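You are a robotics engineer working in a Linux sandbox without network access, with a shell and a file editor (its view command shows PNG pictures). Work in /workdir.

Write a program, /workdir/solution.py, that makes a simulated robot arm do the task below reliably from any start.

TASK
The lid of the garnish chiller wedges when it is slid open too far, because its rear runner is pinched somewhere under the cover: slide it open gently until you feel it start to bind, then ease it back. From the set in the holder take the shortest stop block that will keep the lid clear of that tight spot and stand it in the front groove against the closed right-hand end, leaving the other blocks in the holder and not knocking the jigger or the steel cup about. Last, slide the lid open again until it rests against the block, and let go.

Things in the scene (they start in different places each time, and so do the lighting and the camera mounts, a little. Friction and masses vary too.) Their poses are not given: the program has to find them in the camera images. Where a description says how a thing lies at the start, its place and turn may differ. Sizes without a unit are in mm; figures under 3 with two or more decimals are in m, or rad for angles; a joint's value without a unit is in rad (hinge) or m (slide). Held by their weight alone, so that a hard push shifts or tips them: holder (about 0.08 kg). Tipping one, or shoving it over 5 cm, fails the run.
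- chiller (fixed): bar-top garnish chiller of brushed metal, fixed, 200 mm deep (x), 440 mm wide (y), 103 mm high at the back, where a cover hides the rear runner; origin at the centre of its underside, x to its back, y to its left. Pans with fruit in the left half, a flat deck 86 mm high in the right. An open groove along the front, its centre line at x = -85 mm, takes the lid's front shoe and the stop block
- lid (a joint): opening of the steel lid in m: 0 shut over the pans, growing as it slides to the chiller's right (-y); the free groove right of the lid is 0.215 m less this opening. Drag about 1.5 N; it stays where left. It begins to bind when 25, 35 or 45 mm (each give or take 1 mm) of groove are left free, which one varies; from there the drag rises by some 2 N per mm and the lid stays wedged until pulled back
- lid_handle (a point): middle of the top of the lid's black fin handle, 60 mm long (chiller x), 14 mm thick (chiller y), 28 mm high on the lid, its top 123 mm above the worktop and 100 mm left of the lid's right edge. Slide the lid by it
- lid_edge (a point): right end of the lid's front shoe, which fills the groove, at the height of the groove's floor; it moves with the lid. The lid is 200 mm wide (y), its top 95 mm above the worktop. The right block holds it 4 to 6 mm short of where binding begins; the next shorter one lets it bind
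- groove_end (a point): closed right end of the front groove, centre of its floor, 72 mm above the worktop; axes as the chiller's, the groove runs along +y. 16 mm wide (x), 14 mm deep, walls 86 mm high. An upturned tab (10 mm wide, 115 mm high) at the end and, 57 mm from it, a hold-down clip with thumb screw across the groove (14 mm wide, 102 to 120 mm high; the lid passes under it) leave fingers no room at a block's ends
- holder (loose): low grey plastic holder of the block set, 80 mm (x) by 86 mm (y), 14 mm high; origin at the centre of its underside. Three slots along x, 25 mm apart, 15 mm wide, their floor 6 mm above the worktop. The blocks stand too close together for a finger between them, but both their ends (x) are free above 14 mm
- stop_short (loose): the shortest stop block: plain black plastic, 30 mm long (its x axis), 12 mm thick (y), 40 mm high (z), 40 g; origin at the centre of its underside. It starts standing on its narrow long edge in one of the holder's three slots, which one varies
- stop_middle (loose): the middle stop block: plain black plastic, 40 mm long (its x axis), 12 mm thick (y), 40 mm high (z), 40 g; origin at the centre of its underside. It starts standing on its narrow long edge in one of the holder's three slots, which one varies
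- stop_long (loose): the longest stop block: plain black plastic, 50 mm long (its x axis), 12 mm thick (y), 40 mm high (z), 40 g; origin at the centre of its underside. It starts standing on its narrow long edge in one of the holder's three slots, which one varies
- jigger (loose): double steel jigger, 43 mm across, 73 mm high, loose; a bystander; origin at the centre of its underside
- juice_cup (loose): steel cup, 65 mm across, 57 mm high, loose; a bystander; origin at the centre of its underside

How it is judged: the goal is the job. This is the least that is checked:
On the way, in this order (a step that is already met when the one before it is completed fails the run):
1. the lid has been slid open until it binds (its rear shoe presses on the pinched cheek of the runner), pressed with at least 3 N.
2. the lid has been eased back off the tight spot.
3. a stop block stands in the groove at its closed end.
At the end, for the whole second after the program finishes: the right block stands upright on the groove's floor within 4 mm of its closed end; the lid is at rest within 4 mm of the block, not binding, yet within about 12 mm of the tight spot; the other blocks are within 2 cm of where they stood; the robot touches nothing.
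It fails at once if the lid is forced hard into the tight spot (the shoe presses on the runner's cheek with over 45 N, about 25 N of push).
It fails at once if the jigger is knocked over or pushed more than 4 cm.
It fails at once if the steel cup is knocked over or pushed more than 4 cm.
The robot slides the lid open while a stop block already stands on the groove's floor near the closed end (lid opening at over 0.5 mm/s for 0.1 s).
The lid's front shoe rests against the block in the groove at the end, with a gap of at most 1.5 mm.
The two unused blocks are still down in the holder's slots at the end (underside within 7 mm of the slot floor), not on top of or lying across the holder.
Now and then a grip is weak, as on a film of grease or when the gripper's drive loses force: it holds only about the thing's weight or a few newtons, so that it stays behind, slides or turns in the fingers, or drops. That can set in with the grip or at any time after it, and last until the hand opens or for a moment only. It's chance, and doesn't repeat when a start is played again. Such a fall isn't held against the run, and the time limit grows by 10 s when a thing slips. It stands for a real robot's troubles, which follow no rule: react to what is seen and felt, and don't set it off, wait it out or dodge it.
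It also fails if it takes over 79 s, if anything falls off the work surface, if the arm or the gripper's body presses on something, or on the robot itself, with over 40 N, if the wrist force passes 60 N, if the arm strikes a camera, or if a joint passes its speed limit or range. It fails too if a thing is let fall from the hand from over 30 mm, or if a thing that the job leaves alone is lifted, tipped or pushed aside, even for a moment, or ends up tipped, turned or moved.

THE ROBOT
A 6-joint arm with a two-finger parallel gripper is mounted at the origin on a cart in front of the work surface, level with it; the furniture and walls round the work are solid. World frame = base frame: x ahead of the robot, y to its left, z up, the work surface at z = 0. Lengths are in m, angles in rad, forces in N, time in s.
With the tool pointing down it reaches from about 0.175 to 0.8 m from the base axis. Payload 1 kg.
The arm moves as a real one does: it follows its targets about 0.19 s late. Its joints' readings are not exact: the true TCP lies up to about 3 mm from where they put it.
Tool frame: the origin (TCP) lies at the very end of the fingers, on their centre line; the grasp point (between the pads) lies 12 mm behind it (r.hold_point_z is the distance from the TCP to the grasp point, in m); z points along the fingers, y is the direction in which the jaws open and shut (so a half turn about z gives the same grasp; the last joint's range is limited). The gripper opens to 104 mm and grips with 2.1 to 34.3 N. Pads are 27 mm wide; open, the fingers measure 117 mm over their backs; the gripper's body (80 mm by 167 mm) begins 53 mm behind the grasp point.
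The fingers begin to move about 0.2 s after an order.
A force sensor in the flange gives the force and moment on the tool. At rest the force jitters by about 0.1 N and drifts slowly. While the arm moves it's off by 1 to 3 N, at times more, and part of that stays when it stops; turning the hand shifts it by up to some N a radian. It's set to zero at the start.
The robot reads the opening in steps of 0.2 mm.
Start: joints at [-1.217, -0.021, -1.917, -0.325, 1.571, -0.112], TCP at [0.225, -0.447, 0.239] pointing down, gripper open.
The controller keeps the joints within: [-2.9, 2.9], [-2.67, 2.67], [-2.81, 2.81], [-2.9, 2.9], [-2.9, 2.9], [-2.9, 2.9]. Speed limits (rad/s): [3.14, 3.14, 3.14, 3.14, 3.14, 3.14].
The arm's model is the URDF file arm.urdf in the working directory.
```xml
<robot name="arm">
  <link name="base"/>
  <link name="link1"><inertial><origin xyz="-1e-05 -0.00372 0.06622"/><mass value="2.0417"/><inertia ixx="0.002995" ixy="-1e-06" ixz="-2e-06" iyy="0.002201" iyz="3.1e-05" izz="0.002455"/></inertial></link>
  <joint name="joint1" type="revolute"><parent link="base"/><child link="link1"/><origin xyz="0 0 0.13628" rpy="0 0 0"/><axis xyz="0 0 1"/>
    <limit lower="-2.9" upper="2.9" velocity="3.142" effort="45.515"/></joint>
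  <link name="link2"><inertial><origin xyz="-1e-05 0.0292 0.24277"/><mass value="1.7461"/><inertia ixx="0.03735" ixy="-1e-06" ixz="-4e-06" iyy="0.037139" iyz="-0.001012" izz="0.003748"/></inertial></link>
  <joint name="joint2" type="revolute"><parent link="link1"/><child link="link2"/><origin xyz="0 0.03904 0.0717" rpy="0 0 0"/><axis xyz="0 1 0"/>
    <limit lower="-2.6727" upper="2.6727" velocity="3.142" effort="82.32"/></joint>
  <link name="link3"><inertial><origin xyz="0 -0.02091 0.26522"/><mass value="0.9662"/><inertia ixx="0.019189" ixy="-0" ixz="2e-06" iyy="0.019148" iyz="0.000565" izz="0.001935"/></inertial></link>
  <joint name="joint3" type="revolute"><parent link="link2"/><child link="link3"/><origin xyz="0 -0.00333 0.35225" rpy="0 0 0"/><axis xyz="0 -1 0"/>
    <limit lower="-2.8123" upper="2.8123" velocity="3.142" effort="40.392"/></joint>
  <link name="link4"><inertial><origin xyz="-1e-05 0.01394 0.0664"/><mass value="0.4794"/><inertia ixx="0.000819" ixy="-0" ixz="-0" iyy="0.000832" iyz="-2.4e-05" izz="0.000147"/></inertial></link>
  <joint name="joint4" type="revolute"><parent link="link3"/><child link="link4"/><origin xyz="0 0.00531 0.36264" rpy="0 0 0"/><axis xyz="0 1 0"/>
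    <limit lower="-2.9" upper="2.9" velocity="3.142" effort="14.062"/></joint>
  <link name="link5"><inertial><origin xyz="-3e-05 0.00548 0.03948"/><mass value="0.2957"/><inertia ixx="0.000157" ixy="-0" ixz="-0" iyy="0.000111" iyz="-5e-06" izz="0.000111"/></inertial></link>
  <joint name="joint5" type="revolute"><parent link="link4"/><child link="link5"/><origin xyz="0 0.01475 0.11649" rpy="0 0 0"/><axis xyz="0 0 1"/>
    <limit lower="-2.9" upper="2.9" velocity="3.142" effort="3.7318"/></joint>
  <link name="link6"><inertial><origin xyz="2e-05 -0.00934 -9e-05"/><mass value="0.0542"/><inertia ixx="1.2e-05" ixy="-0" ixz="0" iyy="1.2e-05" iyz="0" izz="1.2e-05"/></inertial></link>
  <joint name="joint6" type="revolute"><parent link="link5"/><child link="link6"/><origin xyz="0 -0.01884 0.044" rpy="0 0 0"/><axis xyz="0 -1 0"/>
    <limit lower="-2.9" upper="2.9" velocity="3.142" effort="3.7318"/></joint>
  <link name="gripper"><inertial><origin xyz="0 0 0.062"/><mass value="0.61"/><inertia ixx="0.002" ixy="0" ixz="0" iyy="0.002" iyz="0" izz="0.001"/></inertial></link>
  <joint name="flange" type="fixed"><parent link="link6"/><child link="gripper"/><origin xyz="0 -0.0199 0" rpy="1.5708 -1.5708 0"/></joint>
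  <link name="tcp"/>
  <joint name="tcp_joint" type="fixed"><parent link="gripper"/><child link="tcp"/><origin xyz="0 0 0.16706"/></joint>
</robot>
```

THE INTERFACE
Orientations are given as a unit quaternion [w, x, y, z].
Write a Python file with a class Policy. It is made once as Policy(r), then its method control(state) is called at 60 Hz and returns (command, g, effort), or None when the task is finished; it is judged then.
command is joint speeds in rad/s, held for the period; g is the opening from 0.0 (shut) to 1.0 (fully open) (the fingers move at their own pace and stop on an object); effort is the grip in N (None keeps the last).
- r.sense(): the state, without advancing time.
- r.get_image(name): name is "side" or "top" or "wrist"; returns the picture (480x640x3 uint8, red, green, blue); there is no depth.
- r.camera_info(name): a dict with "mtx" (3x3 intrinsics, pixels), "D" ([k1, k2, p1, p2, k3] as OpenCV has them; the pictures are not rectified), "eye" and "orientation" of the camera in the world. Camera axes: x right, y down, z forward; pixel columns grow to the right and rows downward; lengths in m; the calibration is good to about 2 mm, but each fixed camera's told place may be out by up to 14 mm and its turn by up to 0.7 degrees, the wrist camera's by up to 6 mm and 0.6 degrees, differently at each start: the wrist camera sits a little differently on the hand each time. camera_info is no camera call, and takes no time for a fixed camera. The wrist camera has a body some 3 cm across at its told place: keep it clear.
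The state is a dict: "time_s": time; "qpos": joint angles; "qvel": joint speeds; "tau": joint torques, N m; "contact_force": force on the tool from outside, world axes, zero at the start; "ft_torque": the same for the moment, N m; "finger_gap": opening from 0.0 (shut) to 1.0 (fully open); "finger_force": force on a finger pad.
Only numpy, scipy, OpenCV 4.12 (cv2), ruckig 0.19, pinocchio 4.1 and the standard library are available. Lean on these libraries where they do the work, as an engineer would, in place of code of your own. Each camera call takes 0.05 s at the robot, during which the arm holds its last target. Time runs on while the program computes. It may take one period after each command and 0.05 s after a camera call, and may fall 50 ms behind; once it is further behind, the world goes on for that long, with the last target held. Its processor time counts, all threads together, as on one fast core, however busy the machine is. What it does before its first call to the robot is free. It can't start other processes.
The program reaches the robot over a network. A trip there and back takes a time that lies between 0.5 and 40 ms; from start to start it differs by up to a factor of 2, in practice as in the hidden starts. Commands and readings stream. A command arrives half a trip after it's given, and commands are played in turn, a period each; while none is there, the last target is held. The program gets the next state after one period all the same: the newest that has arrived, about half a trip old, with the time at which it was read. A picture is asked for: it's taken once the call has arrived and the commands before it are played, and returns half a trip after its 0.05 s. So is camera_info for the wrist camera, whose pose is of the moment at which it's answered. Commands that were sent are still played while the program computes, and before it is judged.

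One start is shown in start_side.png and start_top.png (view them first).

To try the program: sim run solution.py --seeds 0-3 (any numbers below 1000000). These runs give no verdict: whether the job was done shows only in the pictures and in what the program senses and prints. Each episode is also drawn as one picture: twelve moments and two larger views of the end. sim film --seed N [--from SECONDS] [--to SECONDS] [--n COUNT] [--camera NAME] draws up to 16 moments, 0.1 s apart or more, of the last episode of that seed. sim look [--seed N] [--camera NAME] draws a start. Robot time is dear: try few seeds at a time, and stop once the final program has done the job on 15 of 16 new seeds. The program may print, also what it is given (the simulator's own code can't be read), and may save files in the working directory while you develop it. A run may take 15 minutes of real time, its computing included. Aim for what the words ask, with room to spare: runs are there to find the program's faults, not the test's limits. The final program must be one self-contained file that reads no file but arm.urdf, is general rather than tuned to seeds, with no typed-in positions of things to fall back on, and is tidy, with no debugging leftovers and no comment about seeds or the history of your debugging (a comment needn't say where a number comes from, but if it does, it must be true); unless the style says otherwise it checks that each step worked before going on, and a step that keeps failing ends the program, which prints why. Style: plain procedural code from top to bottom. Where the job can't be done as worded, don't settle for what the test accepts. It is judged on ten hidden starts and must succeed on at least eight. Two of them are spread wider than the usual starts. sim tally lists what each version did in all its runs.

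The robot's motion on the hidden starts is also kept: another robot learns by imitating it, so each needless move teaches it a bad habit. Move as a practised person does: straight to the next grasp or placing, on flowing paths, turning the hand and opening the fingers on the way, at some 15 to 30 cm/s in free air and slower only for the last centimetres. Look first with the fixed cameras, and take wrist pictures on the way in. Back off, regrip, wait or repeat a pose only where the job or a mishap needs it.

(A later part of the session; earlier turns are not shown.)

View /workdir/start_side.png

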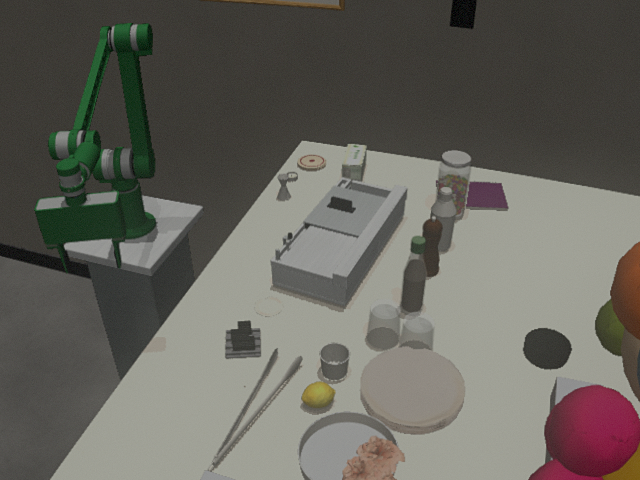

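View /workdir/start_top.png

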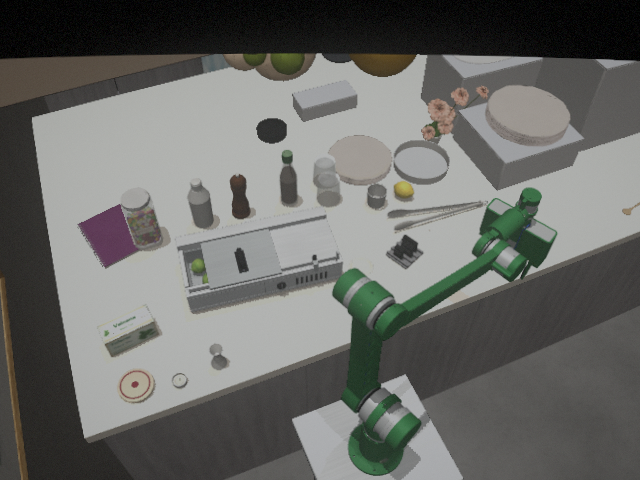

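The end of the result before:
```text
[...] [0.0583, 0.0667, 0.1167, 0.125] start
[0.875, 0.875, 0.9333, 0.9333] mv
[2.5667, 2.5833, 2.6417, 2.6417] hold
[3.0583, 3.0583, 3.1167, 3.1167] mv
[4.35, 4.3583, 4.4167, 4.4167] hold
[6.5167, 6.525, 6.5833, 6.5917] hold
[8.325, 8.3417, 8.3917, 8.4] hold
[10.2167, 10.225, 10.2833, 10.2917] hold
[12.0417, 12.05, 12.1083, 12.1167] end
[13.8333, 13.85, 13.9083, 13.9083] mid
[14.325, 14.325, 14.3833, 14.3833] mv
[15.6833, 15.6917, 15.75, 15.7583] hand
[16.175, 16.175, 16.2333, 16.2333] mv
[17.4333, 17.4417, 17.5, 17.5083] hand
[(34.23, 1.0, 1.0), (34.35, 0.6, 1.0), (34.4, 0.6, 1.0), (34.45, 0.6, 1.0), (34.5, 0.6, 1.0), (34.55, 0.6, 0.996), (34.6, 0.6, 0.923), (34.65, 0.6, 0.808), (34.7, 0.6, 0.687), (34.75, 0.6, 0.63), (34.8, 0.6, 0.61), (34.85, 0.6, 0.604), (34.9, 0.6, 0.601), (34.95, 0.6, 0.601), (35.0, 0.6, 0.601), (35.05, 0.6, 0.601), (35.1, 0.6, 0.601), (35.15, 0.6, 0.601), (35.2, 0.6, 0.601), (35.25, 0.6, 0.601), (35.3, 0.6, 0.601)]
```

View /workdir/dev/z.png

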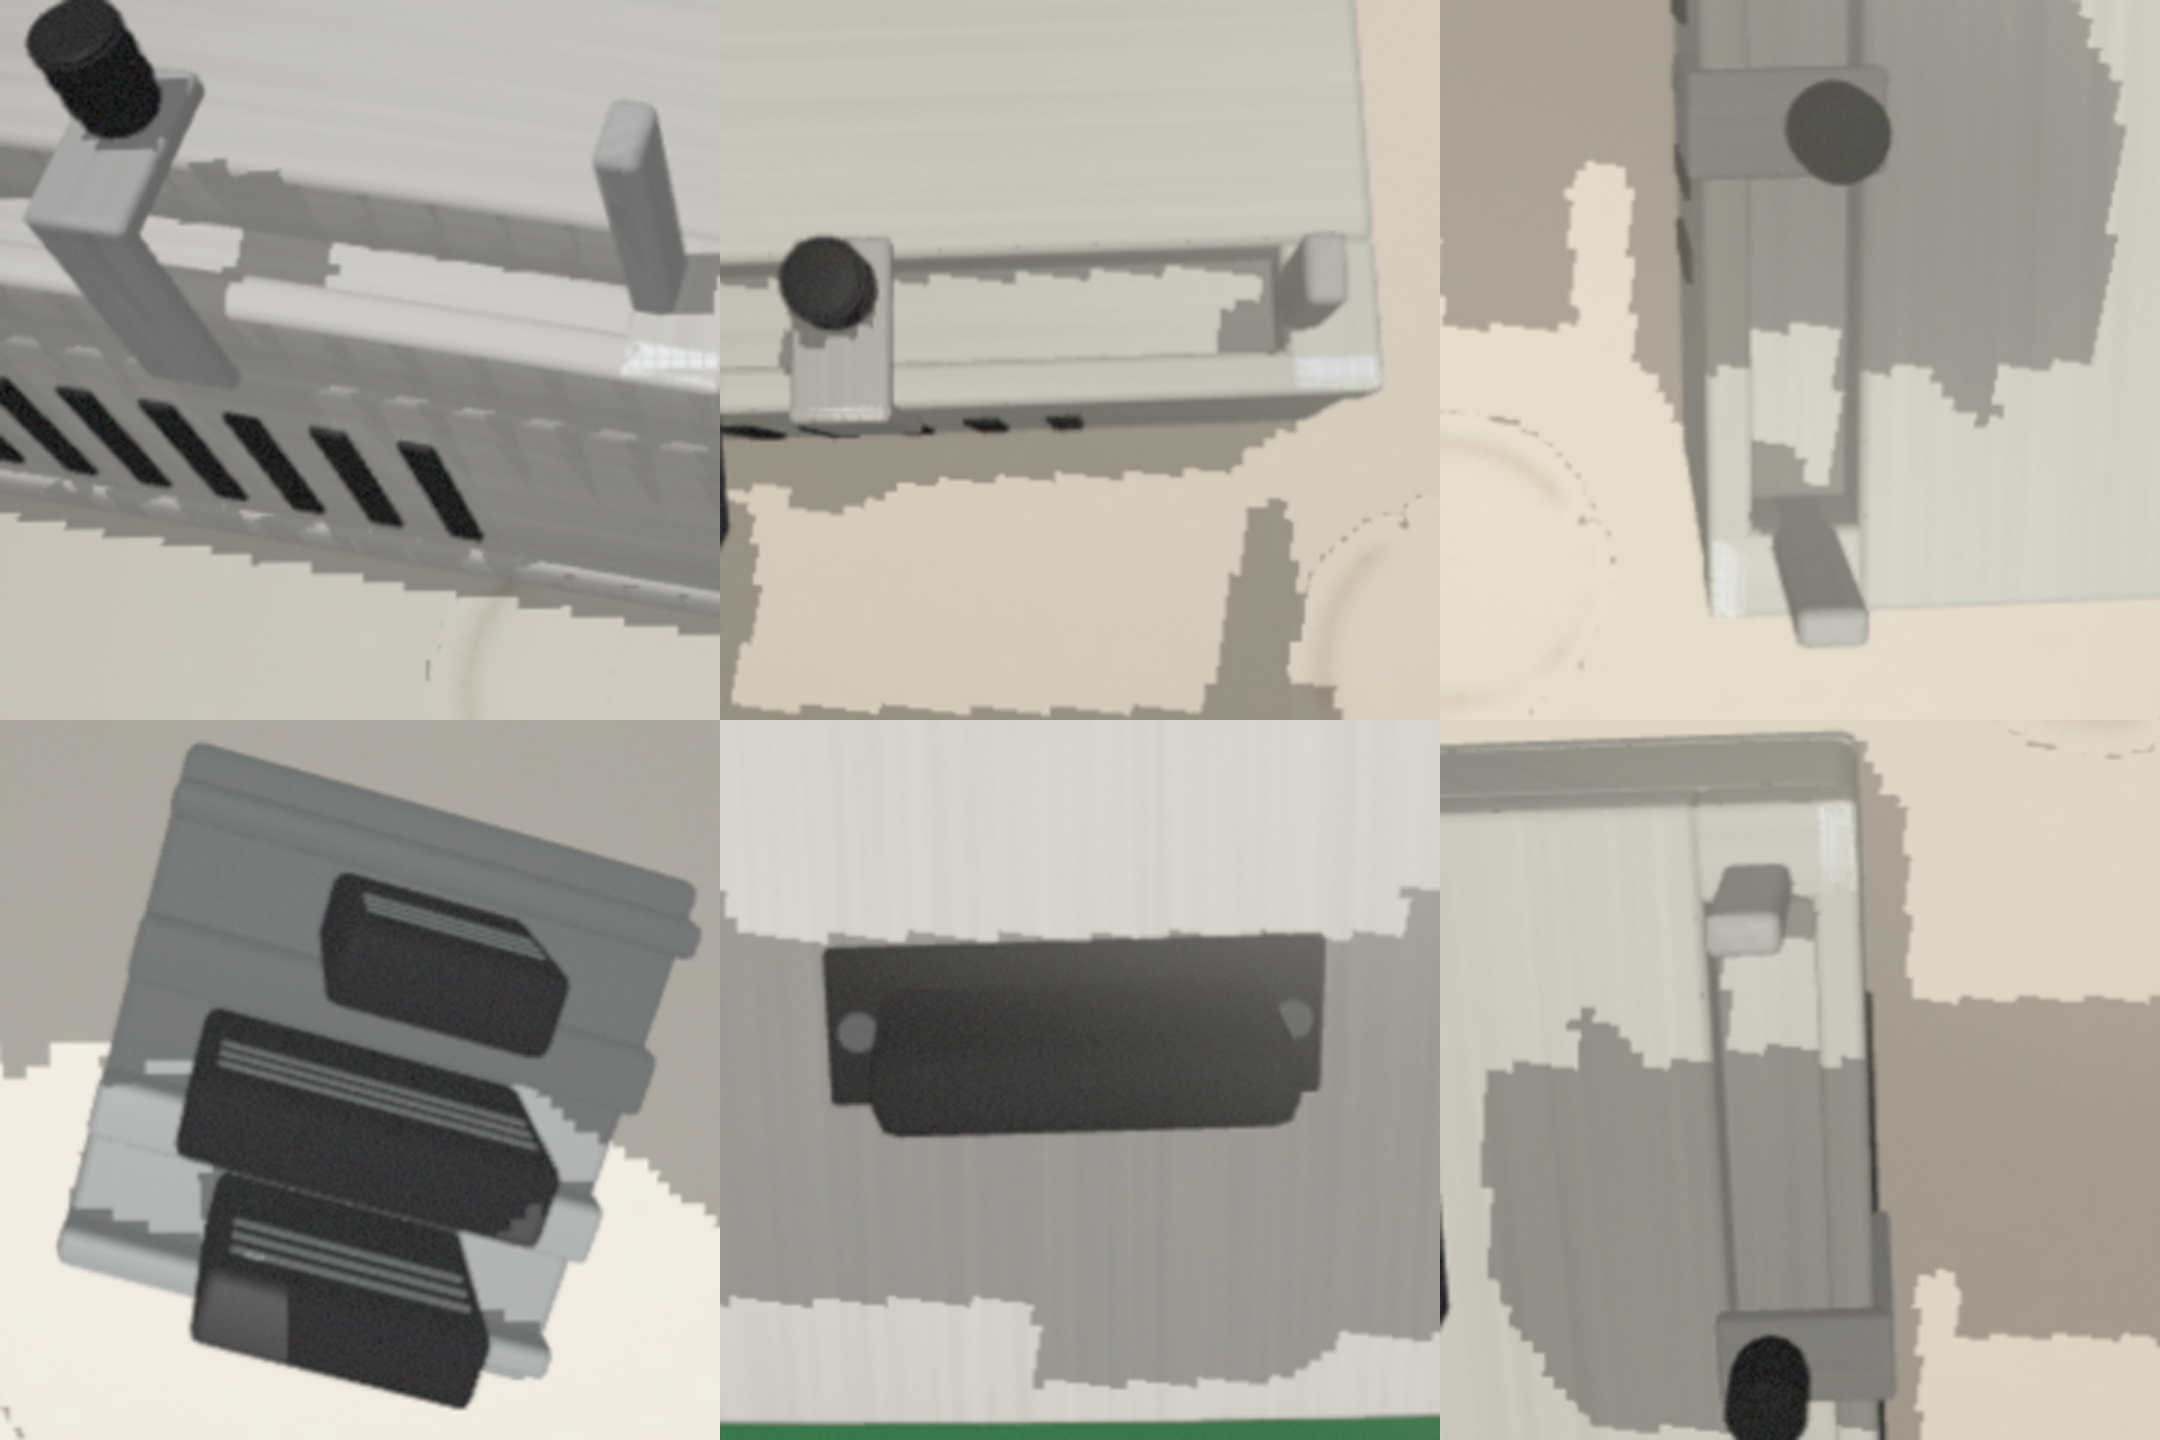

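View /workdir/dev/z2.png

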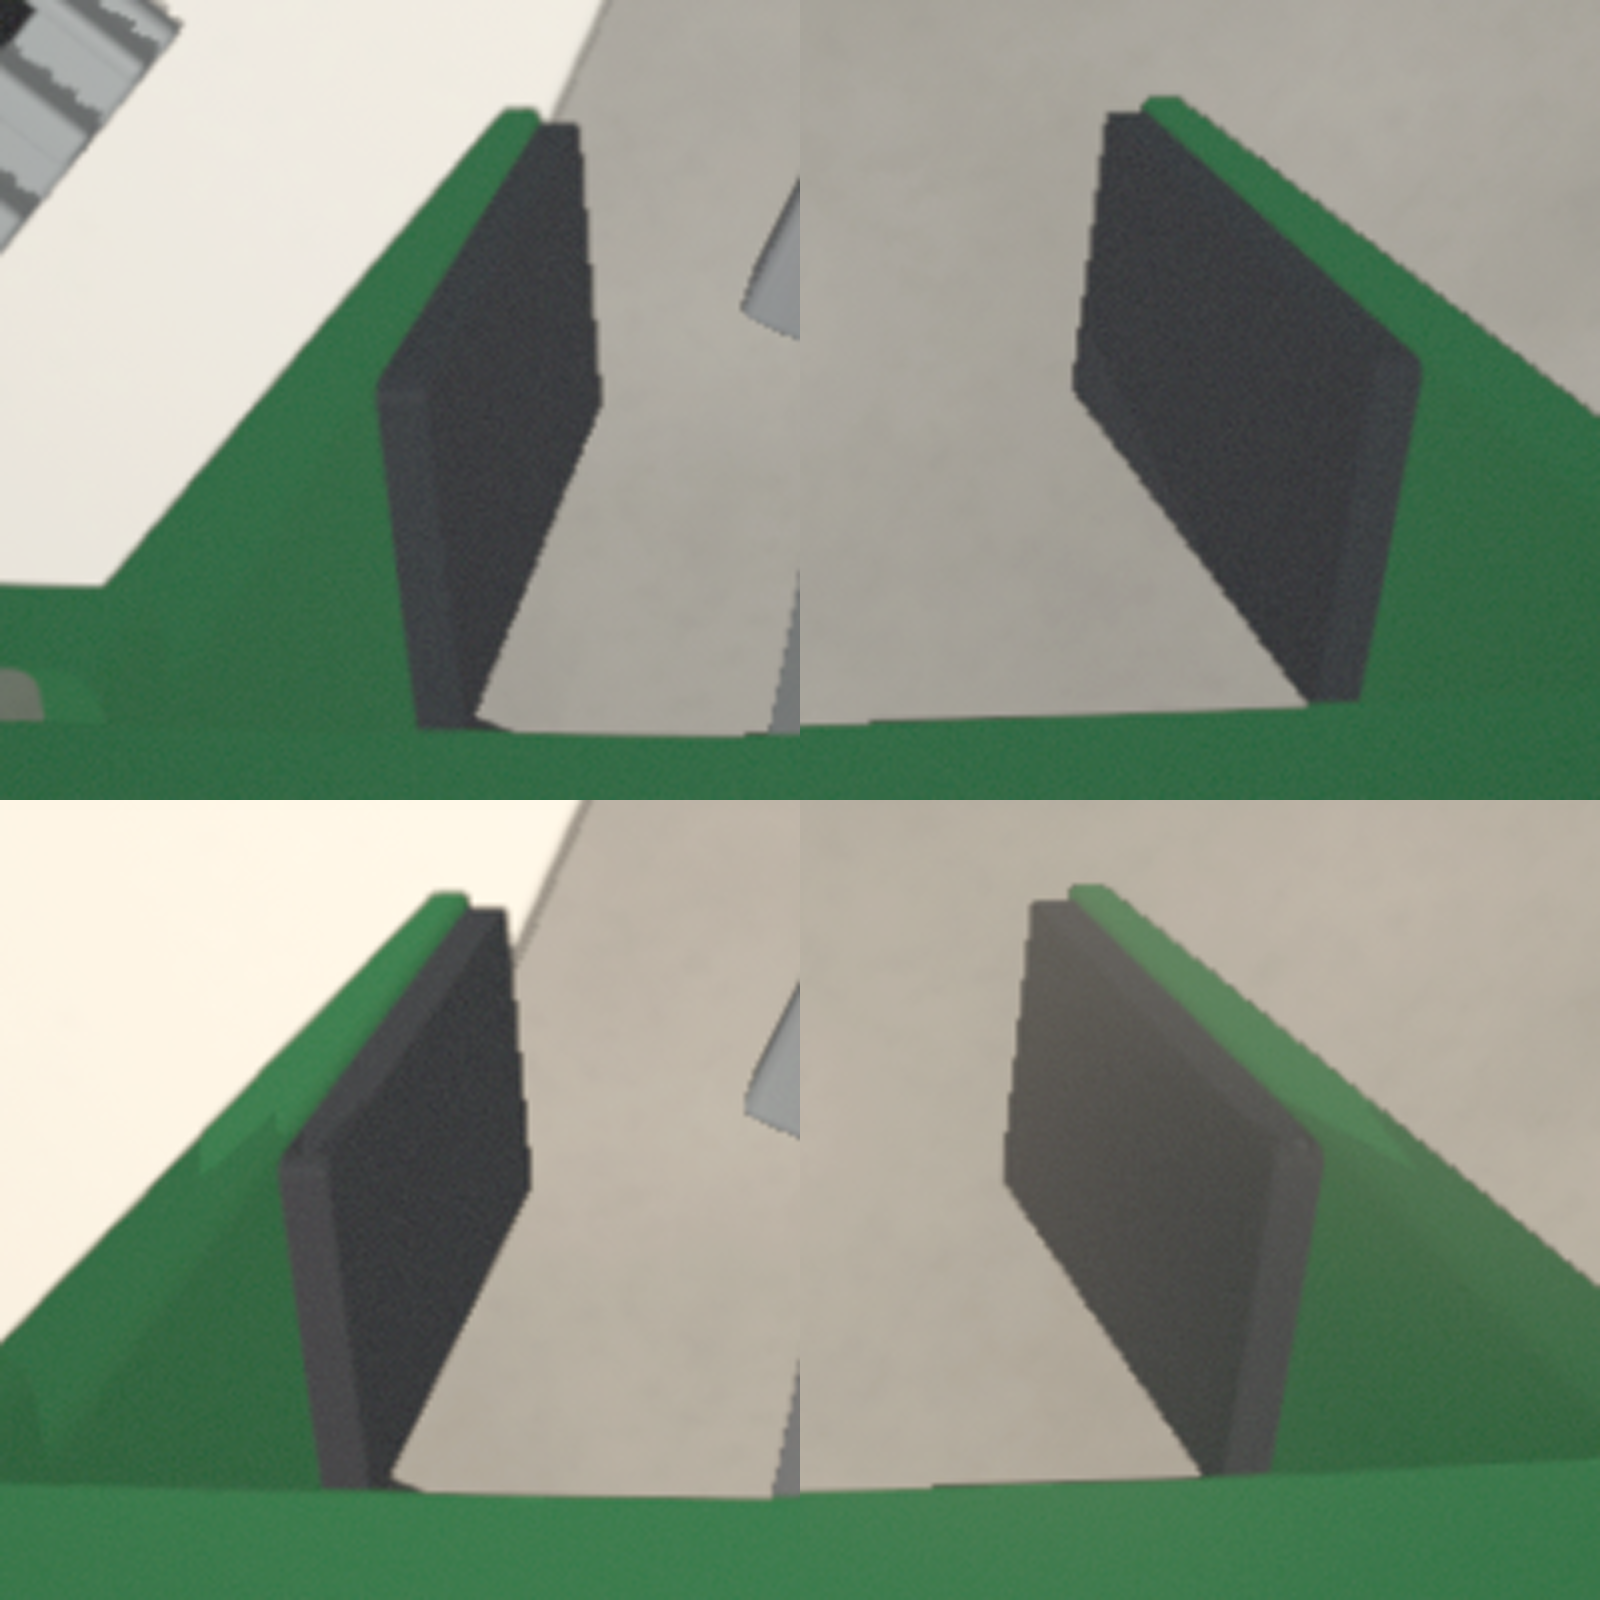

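```bash
cd /workdir; cat > dev/v.py <<'E'
import itertools
from types import SimpleNamespace as Record
import cv2, numpy as np, pinocchio as pin
from scipy.spatial.transform import Rotation
MM=1e-3
MODEL=pin.buildModelFromUrdf('arm.urdf');DATA=MODEL.createData();TCP=MODEL.getFrameId('tcp')
def forward(q):
    pin.framesForwardKinematics(MODEL,DATA,q);return DATA.oMf[TCP].homogeneous
def frame(x=0.,y=0.,z=0.,yaw=0.,pitch=0.,roll=0.):
    T=np.eye(4);T[:3,:3]=pin.rpy.rpyToMatrix(roll,pitch,yaw);T[:3,3]=x,y,z;return T
def apply(T,p): return p@T[:3,:3].T+T[:3,3]
def solid(boxes,step,dark=False,counts=None):
    b=np.array(boxes,float).reshape(-1,3,2);lo,hi=b[:,:,0],b[:,:,1]
    rows=[];ids=[]
    for n,box in enumerate(b):
        for k,si,sj in itertools.product(range(3),(0,1),(0,1)):
            i,j=(k+1)%3,(k+2)%3
            length=box[k,1]-box[k,0]
            if length<4.5: continue
            m=max(2,int(length/step))
            for f in (np.arange(m)+.5)/m:
                p=np.zeros(3);p[k],p[i],p[j]=box[k,0]+f*length,box[i,si],box[j,sj]
                rows.append([p,np.eye(3)[k],np.eye(3)[i]*(2*si-1),np.eye(3)[j]*(2*sj-1)])
                w=np.zeros(b.shape);w[n,k]=1-f,f;w[n,i,si]=1;w[n,j,sj]=1;ids.append(w)
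    e=np.array(rows)
    def filled(a,c):
        p=(e[:,0]+.1*(a*e[:,2]+c*e[:,3]))[:,None]
        return ((p>lo)&(p<hi)).all(2).any(1)
    count=filled(1,-1).astype(int)+filled(-1,1)+filled(1,1)
    keep=(count==0)|((count==2)&(not dark))
    e[:,0]*=MM
    return Record(edges=e[keep],lo=lo*MM,hi=hi*MM,dark=dark,W=np.array(ids)[keep])
def project(view,p):
    c=(p-view.T[:3,3])@view.T[:3,:3]
    return c[...,:2]/c[...,2:]*view.f+view.c
def make_view(im,info,T):
    K=info['mtx']
    im=cv2.undistort(im,K,info['D'])
    return Record(im=im,img=cv2.GaussianBlur(im.astype(np.float32),(0,0),.7),f=K[0,0],c=K[:2,2],T=T)
def cam_pose(info):
    T=np.eye(4);T[:3,:3]=Rotation.from_quat(info['orientation'],scalar_first=True).as_matrix();T[:3,3]=info['eye'];return T
def visible(view,scene,screens=()):
    eye=view.T[:3,3];out=[]
    for shape,T in scene:
        e=shape.edges;ray=apply(np.linalg.inv(T),eye)-e[:,0]
        a,b=(e[:,2]*ray).sum(1)>0,(e[:,3]*ray).sum(1)>0
        idx=np.flatnonzero(a!=b if shape.dark else a|b)
        p=apply(T,e[idx,0]+.3*MM*(e[idx,2]+e[idx,3]))
        uv=project(view,p);ok=((uv>6)&(uv<(634,474))).all(1)&((p-eye)@view.T[:3,2]>.03)
        idx,p=idx[ok],p[ok];ok=np.ones(len(idx),bool)
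        for other,U in list(scene)+list(screens):
            V=np.linalg.inv(U);o=apply(V,eye);inv=1/(apply(V,p)-o+1e-12)[:,None]
            t0,t1=(other.lo-o)*inv,(other.hi-o)*inv
            near,far=np.minimum(t0,t1).max(2),np.maximum(t0,t1).min(2)
            ok&=~((near<far)&(far>0)&(near<(9 if shape.dark and other.dark else .995))).any(1)
        out.append(idx[ok])
    return out
def normals(view,e,T):
    p=apply(T,e[:,0]);uv=project(view,p)
    t=project(view,p+MM*e[:,1]@T[:3,:3].T)-uv
    o=project(view,p+MM*(e[:,2]+e[:,3])@T[:3,:3].T)-uv
    n=t[:,::-1]*(1,-1)/np.linalg.norm(t,axis=1,keepdims=True)
    return uv,n*np.where((n*o).sum(1)<0,-1,1)[:,None]
def find_edges(view,uv,n,dark,reach):
    s=np.arange(-reach-2,reach+3)
    g=(uv[:,None]+s[:,None]*n[:,None]).astype(np.float32)
    prof=cv2.remap(view.img,g,None,cv2.INTER_LINEAR,borderMode=cv2.BORDER_REPLICATE)
    d=prof[:,2:]-prof[:,:-2]
    d=np.where(np.reshape(dark,(-1,1)),d.mean(2),np.sqrt((d*d).mean(2)))
    a,b,c=d[:,:-2],d[:,1:-1],d[:,2:]
    rel=b/(prof[:,2:-2].mean(2)+10)
    w=np.where((b>=a)&(b>c),np.clip(rel/np.where(np.reshape(dark,(-1,1)),.4,.12),0,1),0)
    k=(w*np.exp(-.7*(s[2:-2]/reach)**2)).argmax(1);i=np.arange(len(k))
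    a,b,c,w=a[i,k],b[i,k],c[i,k],w[i,k]
    off=s[2:-2][k]+.5*(a-c)/np.minimum(a-2*b+c,-1e-6)
    return np.where(w>.25,off,0),np.where(w>.25,w,0)
def draw(view,scene,screens=(),k=2,gamma=.6):
    a=(255*(view.im[:,:,::-1]/255.)**gamma*1.1).clip(0,255).astype(np.uint8)
    a=cv2.resize(a,None,fx=k,fy=k,interpolation=cv2.INTER_CUBIC)
    for (shape,T),idx in zip(scene,visible(view,scene,screens)):
        if len(idx)==0: continue
        uv,n=normals(view,shape.edges[idx],T)
        for p,m in zip((uv+.5)*k-.5,n):
            t=m[::-1]*(1,-1)*2.5
            cv2.line(a,tuple(((p-t)*16).astype(int)),tuple(((p+t)*16).astype(int)),(0,255,255) if shape.dark else (0,0,255),1,cv2.LINE_AA,4)
    return a
E
cat > dev/t3.py <<'E'
import sys,pickle;sys.path.insert(0,'dev')
from v import *
from scipy.optimize import least_squares
np.set_printoptions(precision=2,suppress=True,linewidth=200)
# thumb screw + mount estimate from the black blob, then rectified mosaics
for s in (0,1):
    D=pickle.load(open(f'dev/d/p1_{s}.pkl','rb'))
    p=D['pics'][0];M=np.linalg.inv(forward(p['st'][1]['qpos']))@cam_pose(p['c0'])
    print(M*1000)
    for i in (4,5,13,16,20,22): print(i, (np.linalg.inv(forward(D['pics'][i]['st'][2]['qpos']))@cam_pose(D['pics'][i]['c1']))[:3,3]*1000)
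    C=frame(*[(.605,-.035,0,-.275),(.585,.04,0,.10)][s])
    ims=[]
    for i in (9,11,16,20):
        p=D['pics'][i];v=make_view(p['im'],p['c0'],forward(p['st'][2]['qpos'])@M)
        X,Y=np.meshgrid(np.arange(140,-140,-.5),np.arange(260,-260,-.5),indexing='ij')
        uv=project(v,apply(C,np.dstack([X,Y,X*0+86])*MM)).astype(np.float32)
        a=cv2.remap(v.im[:,:,::-1],uv,None,1);a=(a*1.4).clip(0,255).astype(np.uint8)
        cv2.rectangle(a,(80,80),(960,480),(0,0,255),1);ims.append(a)
    cv2.imwrite(f'dev/r{s}.png',np.vstack([np.hstack(ims[:2]),np.hstack(ims[2:])]))
cv2.imwrite('dev/z.png',np.vstack([cv2.imread(f'dev/r{s}.png') for s in (0,1)]))
E
python3 dev/t3.py
```

View /workdir/dev/z.png

```text
[[   0.2  -965.73 -259.56   70.15]
 [1000.      0.36   -0.59  -12.81]
 [   0.66 -259.56  965.73 -147.17]
 [   0.      0.      0.   1000.  ]]
4 [  70.15  -12.81 -147.18]
5 [  70.14  -12.81 -147.16]
13 [  70.15  -12.8  -147.17]
16 [  70.16  -12.81 -147.18]
20 [  70.15  -12.81 -147.17]
22 [  70.15  -12.81 -147.17]
[[   0.21 -965.74 -259.51   70.15]
 [1000.      0.37   -0.58  -12.81]
 [   0.65 -259.51  965.74 -147.19]
 [   0.      0.      0.   1000.  ]]
4 [  70.15  -12.81 -147.19]
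5 [  70.15  -12.8  -147.18]
13 [  70.15  -12.8  -147.18]
16 [  70.16  -12.8  -147.16]
20 [  70.15  -12.81 -147.17]
22 [  70.14  -12.81 -147.18]
```

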